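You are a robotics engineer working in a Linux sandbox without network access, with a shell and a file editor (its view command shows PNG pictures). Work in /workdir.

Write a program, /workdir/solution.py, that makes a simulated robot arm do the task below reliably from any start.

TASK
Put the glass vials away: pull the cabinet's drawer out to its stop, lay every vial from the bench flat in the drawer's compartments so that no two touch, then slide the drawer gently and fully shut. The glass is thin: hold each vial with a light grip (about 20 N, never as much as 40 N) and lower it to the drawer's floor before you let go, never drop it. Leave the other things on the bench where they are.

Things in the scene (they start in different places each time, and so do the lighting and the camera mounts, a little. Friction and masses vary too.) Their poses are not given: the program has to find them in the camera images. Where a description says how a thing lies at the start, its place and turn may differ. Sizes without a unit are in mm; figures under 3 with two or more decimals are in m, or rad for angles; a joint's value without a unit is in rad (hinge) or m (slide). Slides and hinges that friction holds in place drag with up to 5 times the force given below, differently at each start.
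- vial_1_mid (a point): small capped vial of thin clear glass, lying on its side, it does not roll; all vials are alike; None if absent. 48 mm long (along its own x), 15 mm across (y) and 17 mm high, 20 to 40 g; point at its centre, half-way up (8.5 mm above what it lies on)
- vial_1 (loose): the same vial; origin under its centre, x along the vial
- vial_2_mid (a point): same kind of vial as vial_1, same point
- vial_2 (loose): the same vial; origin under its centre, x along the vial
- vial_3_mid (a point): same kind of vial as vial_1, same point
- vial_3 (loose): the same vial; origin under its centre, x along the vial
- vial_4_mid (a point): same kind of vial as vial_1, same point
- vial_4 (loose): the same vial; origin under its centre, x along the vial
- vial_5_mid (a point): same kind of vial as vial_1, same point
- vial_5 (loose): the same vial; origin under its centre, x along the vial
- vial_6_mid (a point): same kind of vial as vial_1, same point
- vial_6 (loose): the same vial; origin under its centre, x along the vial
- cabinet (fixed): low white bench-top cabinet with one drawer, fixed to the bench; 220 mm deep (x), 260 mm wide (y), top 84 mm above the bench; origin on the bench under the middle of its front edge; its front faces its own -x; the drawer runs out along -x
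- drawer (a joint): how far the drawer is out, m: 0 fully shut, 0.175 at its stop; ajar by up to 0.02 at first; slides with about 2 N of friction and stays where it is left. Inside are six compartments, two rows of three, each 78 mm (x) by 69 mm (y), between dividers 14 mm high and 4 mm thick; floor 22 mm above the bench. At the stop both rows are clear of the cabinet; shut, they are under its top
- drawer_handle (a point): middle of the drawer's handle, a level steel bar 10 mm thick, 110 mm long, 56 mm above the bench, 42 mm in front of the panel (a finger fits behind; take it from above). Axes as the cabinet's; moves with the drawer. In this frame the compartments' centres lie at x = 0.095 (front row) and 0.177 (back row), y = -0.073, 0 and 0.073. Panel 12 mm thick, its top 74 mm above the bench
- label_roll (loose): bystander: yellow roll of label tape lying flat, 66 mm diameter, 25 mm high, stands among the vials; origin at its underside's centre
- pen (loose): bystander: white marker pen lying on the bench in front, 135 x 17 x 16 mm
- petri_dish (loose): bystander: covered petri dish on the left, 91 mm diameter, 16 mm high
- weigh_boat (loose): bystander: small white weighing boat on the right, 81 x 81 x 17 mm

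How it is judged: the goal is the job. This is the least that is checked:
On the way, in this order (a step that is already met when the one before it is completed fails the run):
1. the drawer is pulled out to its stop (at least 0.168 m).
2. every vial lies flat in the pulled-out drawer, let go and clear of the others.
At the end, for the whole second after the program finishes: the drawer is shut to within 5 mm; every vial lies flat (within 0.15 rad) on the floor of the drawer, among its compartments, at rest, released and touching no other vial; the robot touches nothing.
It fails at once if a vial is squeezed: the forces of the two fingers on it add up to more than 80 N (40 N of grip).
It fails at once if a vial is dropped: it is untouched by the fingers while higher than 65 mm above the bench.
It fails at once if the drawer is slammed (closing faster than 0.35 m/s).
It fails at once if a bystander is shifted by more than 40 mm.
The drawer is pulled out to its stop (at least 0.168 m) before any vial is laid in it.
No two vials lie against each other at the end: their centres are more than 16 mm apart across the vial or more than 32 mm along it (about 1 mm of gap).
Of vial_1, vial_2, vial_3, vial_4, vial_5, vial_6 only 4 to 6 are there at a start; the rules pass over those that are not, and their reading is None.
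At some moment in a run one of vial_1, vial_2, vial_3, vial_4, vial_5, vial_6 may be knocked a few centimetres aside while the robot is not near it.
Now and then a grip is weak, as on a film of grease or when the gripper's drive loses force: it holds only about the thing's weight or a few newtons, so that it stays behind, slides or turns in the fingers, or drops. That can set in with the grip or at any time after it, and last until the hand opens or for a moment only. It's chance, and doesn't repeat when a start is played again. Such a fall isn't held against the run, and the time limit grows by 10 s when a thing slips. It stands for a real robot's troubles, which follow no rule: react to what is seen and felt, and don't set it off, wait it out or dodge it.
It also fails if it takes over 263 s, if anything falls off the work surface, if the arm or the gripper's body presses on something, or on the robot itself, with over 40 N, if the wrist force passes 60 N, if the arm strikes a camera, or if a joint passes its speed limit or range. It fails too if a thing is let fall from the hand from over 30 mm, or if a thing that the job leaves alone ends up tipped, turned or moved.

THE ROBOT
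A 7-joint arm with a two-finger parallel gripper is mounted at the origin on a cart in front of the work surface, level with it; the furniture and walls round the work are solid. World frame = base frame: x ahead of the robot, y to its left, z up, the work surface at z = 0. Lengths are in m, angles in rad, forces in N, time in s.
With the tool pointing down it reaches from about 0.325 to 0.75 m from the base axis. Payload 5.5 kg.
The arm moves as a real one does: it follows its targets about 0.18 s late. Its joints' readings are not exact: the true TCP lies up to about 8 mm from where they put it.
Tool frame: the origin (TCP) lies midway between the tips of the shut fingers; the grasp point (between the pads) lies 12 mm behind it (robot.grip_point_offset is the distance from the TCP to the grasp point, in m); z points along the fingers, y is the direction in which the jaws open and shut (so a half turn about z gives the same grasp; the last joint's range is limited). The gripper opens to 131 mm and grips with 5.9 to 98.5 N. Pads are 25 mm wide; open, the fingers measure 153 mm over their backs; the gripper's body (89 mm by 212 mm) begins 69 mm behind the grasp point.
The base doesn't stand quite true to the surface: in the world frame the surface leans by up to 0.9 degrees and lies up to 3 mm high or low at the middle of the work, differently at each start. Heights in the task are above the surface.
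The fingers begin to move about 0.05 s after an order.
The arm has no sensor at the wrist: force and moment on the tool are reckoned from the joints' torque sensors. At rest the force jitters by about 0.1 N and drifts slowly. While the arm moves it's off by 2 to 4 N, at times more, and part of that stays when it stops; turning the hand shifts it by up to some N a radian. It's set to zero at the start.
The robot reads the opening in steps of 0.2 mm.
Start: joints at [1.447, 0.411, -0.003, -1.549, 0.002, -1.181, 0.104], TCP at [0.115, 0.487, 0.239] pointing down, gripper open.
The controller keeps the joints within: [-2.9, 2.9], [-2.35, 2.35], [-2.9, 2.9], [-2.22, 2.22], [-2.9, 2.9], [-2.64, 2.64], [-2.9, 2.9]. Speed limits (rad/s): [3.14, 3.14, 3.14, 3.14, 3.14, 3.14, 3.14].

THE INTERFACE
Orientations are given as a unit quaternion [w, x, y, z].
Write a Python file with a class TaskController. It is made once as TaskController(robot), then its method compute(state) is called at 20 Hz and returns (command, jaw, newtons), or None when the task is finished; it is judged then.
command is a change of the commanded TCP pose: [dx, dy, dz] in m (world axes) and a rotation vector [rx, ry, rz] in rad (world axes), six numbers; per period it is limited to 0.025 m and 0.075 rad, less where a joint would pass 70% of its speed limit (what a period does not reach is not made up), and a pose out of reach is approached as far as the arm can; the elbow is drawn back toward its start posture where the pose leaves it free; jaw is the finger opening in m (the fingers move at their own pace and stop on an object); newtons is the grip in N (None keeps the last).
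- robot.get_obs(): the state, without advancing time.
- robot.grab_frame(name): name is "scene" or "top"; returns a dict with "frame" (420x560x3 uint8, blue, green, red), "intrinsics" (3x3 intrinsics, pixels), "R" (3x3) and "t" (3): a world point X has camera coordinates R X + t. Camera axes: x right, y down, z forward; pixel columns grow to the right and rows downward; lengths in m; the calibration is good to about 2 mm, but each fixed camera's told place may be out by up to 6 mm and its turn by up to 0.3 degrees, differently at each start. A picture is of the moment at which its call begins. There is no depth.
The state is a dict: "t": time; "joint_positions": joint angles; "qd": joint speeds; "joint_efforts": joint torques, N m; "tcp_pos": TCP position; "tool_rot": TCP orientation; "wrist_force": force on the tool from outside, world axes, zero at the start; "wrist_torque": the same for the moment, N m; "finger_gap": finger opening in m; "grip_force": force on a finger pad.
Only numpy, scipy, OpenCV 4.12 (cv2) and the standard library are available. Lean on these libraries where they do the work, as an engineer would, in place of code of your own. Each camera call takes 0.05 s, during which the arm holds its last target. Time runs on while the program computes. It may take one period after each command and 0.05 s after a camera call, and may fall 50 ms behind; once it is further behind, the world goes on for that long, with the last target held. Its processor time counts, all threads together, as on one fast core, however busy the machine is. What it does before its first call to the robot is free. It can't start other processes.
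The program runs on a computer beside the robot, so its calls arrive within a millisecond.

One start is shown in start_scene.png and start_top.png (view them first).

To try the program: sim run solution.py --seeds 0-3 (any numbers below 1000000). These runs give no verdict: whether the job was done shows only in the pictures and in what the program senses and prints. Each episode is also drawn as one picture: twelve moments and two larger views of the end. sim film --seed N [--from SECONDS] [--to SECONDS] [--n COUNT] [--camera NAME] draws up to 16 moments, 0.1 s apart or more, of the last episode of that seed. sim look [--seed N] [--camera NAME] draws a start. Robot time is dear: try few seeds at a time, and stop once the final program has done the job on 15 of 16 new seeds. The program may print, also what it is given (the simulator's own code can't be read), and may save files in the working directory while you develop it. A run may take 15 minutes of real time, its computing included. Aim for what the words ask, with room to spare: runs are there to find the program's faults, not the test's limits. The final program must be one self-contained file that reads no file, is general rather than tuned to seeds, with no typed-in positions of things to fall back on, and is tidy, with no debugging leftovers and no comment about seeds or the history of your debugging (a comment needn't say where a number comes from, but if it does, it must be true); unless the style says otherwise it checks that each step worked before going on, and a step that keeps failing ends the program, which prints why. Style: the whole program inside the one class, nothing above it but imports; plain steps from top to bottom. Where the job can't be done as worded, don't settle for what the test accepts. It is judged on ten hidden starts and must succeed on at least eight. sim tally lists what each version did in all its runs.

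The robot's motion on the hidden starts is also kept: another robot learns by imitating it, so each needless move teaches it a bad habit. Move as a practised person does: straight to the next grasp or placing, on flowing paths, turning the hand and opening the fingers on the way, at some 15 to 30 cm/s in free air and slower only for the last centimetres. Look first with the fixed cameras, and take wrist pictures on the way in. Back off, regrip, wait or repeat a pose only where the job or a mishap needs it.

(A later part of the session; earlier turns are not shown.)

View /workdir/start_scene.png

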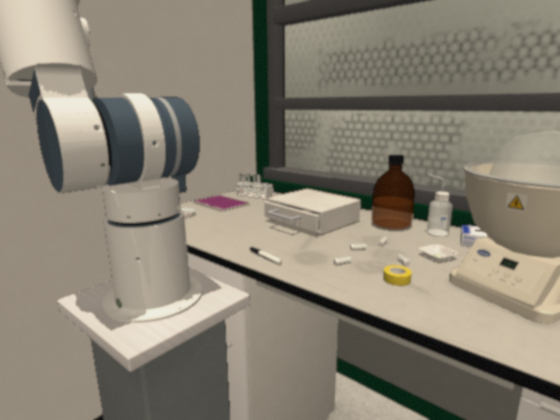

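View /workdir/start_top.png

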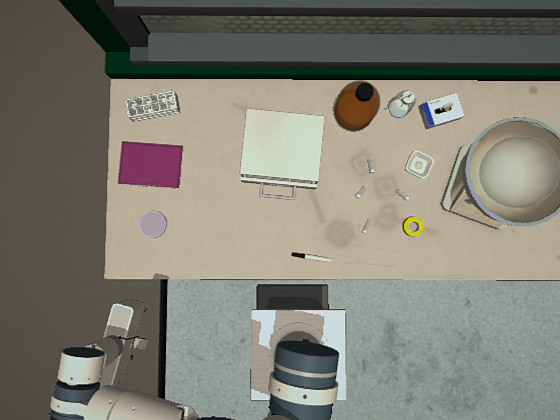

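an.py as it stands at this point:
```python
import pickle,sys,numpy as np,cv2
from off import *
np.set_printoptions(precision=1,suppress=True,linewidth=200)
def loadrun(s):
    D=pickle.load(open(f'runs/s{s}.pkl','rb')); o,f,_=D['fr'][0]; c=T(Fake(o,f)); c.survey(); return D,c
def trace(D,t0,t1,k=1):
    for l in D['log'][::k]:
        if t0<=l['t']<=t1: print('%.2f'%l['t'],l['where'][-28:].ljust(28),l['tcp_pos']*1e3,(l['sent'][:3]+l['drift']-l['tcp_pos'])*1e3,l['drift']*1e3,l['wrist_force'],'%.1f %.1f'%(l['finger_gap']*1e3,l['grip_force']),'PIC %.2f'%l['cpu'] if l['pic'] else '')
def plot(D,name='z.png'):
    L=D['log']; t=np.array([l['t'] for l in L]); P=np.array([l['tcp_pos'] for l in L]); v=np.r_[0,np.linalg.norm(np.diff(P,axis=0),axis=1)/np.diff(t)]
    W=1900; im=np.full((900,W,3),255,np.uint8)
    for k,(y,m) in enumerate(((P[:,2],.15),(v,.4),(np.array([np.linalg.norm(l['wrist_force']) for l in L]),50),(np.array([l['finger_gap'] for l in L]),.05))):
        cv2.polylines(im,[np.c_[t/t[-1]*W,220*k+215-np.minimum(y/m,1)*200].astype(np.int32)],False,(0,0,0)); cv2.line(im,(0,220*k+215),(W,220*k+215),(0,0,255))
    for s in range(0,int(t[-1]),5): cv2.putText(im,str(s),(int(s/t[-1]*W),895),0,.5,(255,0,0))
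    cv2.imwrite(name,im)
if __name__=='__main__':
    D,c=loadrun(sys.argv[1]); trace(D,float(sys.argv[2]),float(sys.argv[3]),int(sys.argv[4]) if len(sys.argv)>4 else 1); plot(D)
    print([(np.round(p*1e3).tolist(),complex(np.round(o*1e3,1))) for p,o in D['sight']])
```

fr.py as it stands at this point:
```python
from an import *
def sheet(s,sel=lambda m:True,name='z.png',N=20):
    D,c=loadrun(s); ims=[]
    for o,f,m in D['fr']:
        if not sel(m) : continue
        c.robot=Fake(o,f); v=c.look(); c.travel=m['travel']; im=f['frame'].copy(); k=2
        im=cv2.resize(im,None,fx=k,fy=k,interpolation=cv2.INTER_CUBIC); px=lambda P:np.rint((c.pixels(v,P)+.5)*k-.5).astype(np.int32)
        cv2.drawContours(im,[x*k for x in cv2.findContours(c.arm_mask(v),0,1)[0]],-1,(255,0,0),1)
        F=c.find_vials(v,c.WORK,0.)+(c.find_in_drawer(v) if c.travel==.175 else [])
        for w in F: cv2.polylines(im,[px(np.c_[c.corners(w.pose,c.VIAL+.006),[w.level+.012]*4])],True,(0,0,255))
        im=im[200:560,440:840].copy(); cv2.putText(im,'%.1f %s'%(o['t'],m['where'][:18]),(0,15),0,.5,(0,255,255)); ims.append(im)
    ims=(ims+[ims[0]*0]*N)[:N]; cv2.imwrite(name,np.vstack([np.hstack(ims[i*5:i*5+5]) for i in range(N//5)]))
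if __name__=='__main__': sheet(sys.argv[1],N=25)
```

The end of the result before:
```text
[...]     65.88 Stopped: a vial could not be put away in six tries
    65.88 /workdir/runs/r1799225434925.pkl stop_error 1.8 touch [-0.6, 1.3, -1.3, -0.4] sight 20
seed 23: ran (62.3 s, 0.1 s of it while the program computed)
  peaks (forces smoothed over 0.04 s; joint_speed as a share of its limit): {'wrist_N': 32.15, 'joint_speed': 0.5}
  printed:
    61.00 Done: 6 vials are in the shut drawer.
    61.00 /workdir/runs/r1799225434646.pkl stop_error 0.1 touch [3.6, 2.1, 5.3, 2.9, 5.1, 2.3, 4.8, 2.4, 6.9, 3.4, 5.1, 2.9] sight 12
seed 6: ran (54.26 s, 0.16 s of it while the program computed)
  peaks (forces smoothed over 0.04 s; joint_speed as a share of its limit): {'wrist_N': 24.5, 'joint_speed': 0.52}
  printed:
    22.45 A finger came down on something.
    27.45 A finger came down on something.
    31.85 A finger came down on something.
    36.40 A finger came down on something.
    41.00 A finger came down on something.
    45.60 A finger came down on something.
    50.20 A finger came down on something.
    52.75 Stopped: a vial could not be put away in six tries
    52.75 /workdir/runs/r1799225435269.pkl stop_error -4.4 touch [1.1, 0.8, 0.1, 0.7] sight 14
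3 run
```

```bash
cd /workdir; python3 an.py 6 21.6 22.6 | cut -c1-140; python3 fr.py 6; sim film --seed 6 --from 19 --to 23 --n 8 --camera scene
```

View /workdir/z.png

```text
21.60 stow_vials/move/pick/until   [ 638.7 -202.9   29.8] [ 0.2  0.3 -1.3] [1.8 4.  5.9] [ 0.9 -6.6  0.2] 46.6 20.0 
21.65 stow_vials/move/pick/until   [ 638.6 -203.    29.7] [ 0.2  0.4 -1.3] [1.8 4.  5.9] [ 1.2 -6.4  0.5] 46.6 20.0 
21.70 stow_vials/move/pick/until   [ 638.6 -202.9   29.7] [ 0.2  0.3 -1.2] [1.8 4.  5.9] [ 0.4 -7.2  0.8] 46.6 20.0 
21.75 stow_vials/move/pick/until   [ 638.6 -202.9   29.7] [ 0.2  0.3 -1.2] [1.8 4.  5.9] [-0.8 -8.1  1.8] 46.6 20.0 
21.80 stow_vials/move/pick/until   [ 638.6 -202.9   29.7] [ 0.2  0.3 -1.2] [1.8 4.  5.9] [-1.  -7.9 -0.7] 46.6 20.0 
21.85 stow_vials/move/pick/until   [ 638.6 -202.9   29.7] [ 0.2  0.3 -1.2] [1.8 4.  5.9] [-0.3 -6.8 -1.1] 46.6 20.0 
21.90 stow_vials/move/pick/until   [ 638.6 -202.9   29.7] [ 0.3  0.3 -1.2] [1.8 4.  5.9] [-1.8 -6.6 -0.6] 46.6 20.0 
21.95 stow_vials/move/pick/until   [ 638.6 -202.9   29.7] [ 0.3  0.3 -1.2] [1.8 4.  5.9] [-1.5 -6.7 -0.6] 46.6 20.0 
22.00 stow_vials/move/pick/until   [ 638.6 -202.9   29.6] [ 0.3  0.3 -1.1] [1.8 4.  5.9] [-1.3 -6.4 -1.5] 46.6 20.0 
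22.05 stow_vials/move/pick/until   [ 638.6 -202.9   29.6] [ 0.3  0.3 -1.1] [1.8 4.  5.9] [-2.7 -6.1 -0.8] 46.6 20.0 
22.10 stow_vials/move/pick/until   [ 638.6 -202.9   29.6] [ 0.2  0.3 -1.1] [1.8 4.  5.9] [-3.5 -4.7 -0. ] 46.6 20.0 
22.15 stow_vials/move/pick/glance  [ 638.6 -202.8   29.6] [ 0.3  0.3 -1.1] [1.8 4.  5.9] [-3.1 -6.3  0.4] 46.6 20.0 
22.20 stow_vials/move/pick/until   [ 638.6 -202.8   29.6] [ 0.2  0.2 -1.1] [1.8 4.  5.9] [-3.1 -6.   1. ] 46.6 20.0 PIC 0.02
22.30 stow_vials/move/pick/until   [ 638.6 -202.9   29.6] [ 0.2  0.1 -1.1] [1.8 4.  5.9] [-3.4 -6.2  0.4] 46.6 20.0 
22.35 stow_vials/move/pick/until   [ 638.6 -202.9   29.6] [ 0.2 -0.1 -1.1] [1.8 4.  5.9] [-3.8 -6.3  0.7] 46.6 20.0 
22.40 stow_vials/move/pick/until   [ 638.6 -202.9   29.6] [ 0.1 -0.3 -1.1] [1.8 4.  5.9] [-4.3 -6.6  0.1] 46.6 20.0 
22.45 stow_vials/move/search/until [ 638.6 -202.8   29.6] [ 0.  -0.6  7.5] [1.8 4.  5.9] [-4.3 -7.3  0.2] 46.6 20.0 
22.50 stow_vials/move/search/until [ 639.  -202.7   29.4] [-0.4 -0.7 11.9] [1.8 4.  5.9] [-4.5 -7.   0.1] 46.6 20.0 
22.55 stow_vials/move/search/until [ 639.3 -202.6   28.9] [-0.9 -0.2 18.7] [1.8 4.  5.9] [-3.9 -6.8 -0.2] 46.8 14.7 
22.60 stow_vials/move/search/until [ 638.1 -201.9   28.6] [-0.3  0.8 26.9] [1.8 4.  5.9] [-4.1 -6.9 -2.8] 46.8 10.7 
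[([113.0, 483.0], (-0.9-3.9j)), ([462.0, 190.0], (0.4-7.1j)), ([467.0, 65.0], (-2-8j)), ([531.0, -170.0], (-2.5-11.4j)), ([632.0, 37.0], (0.
picture: /workdir/pics/part_1_6.png
```

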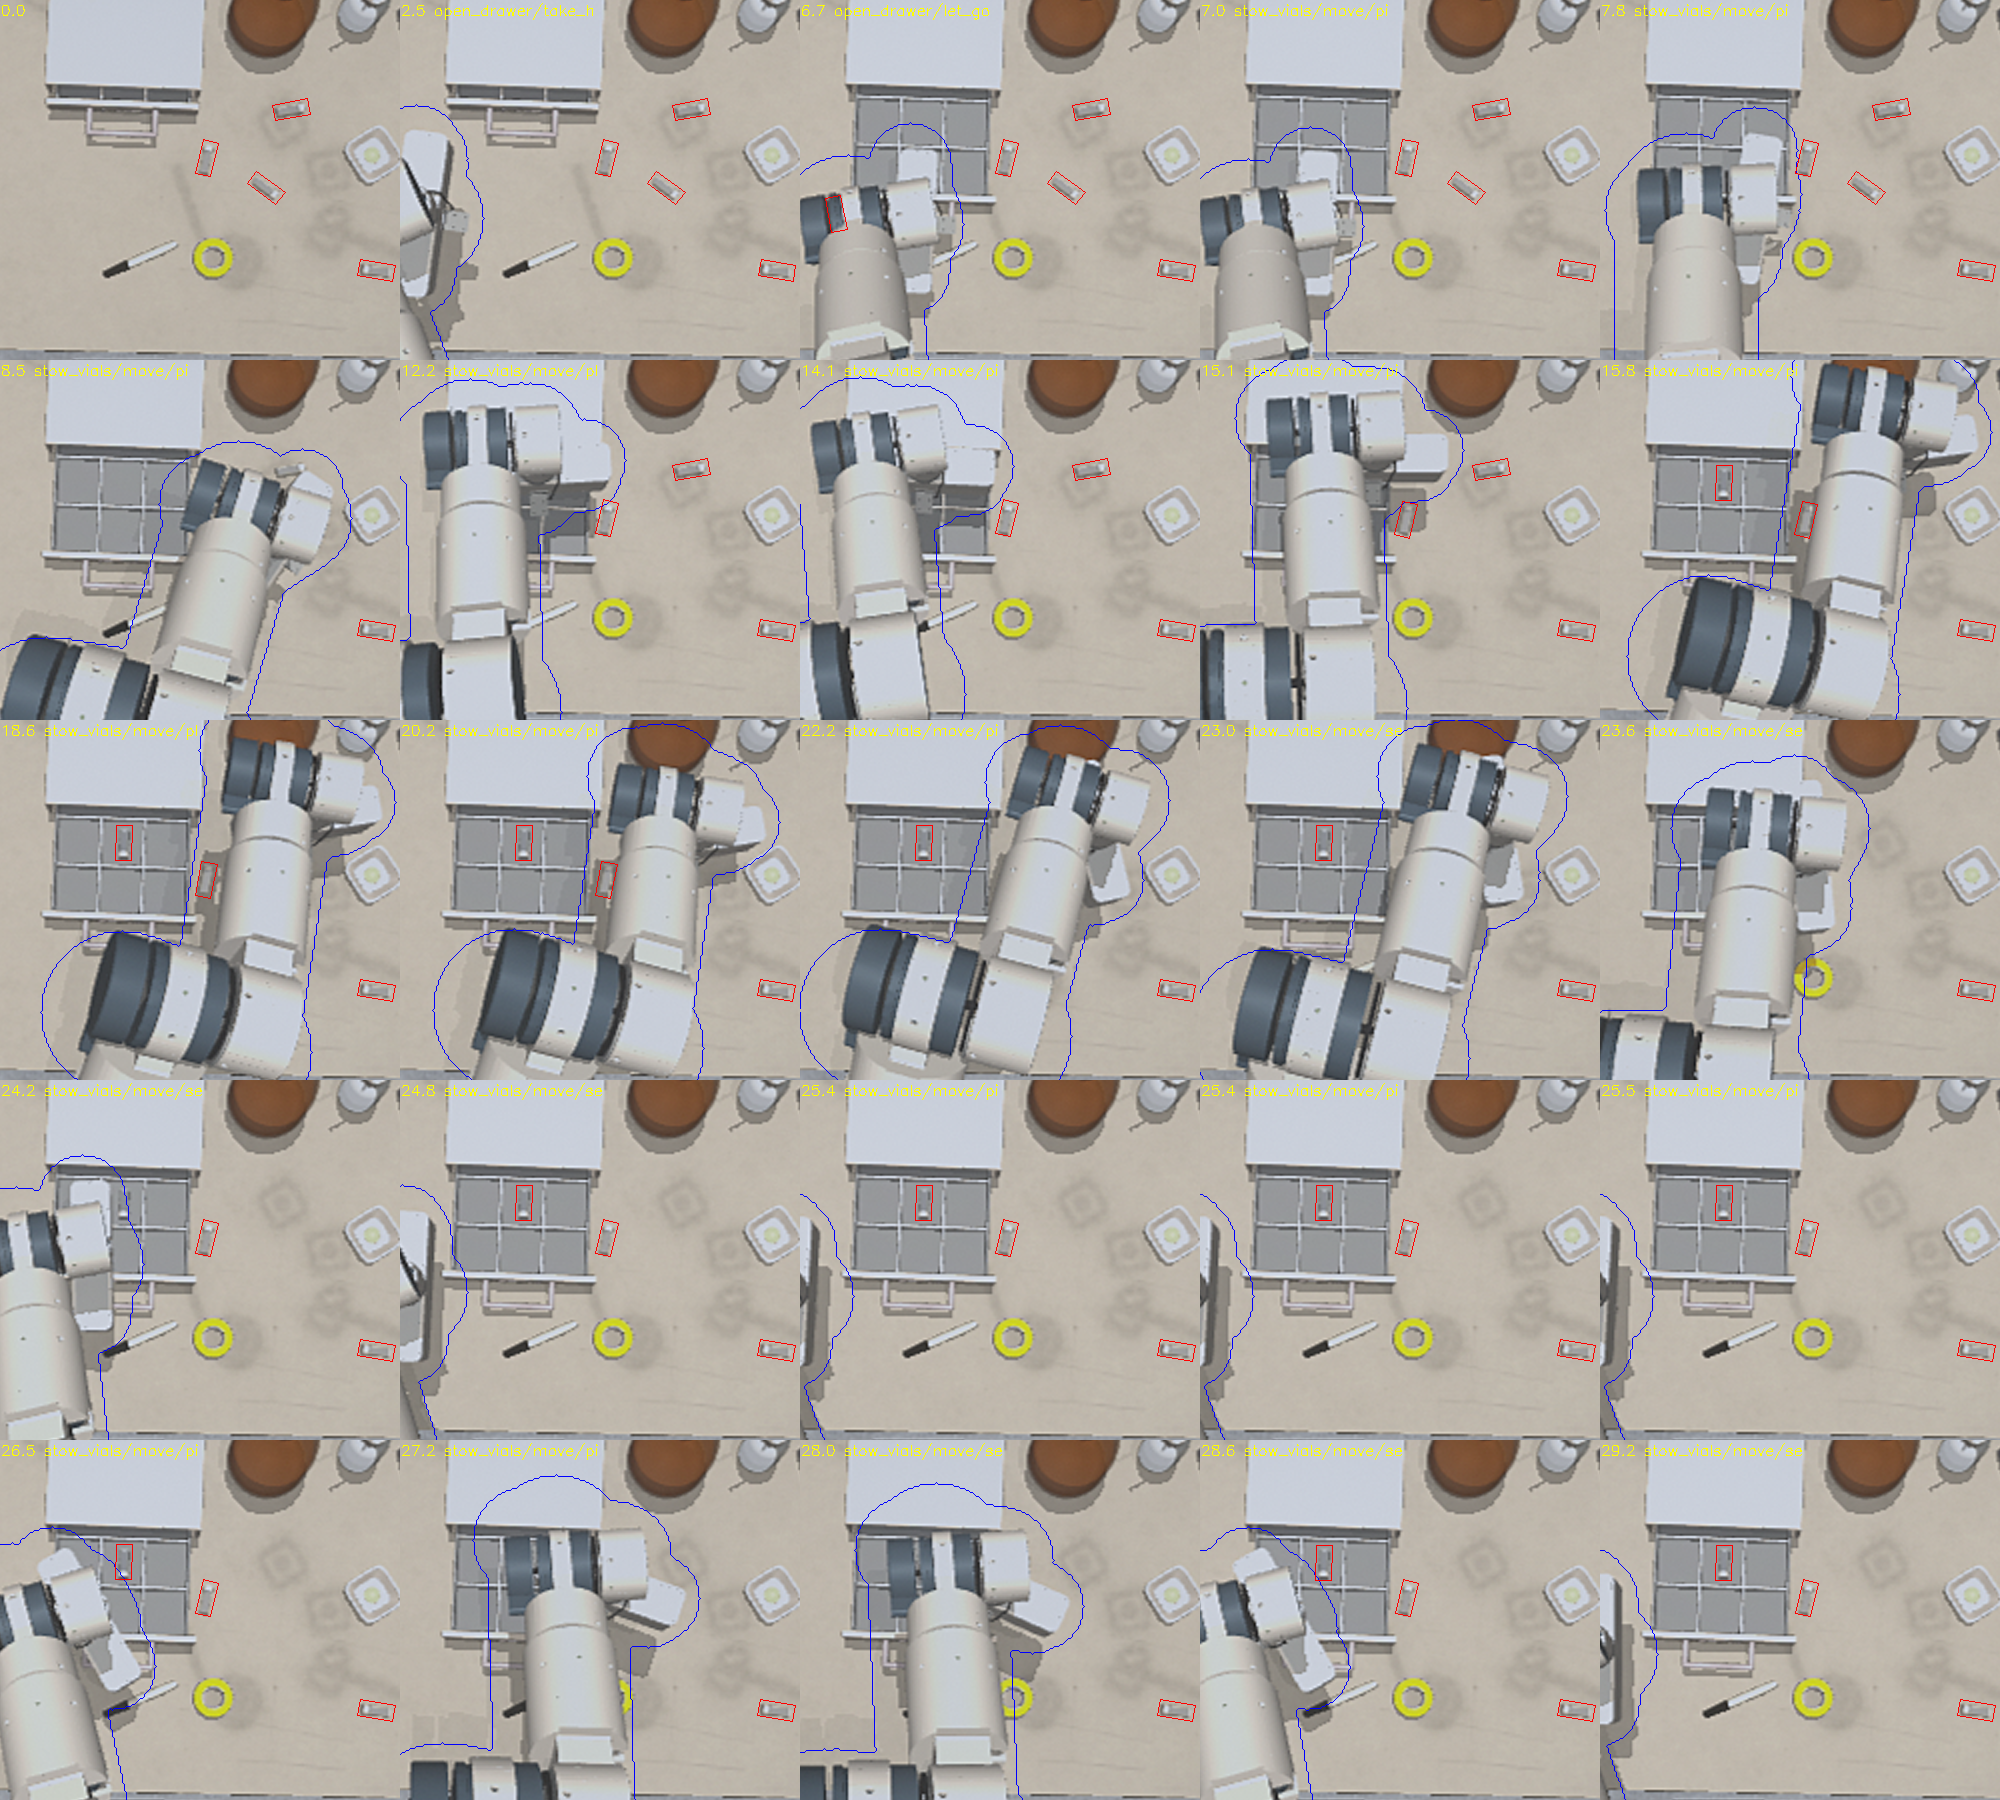

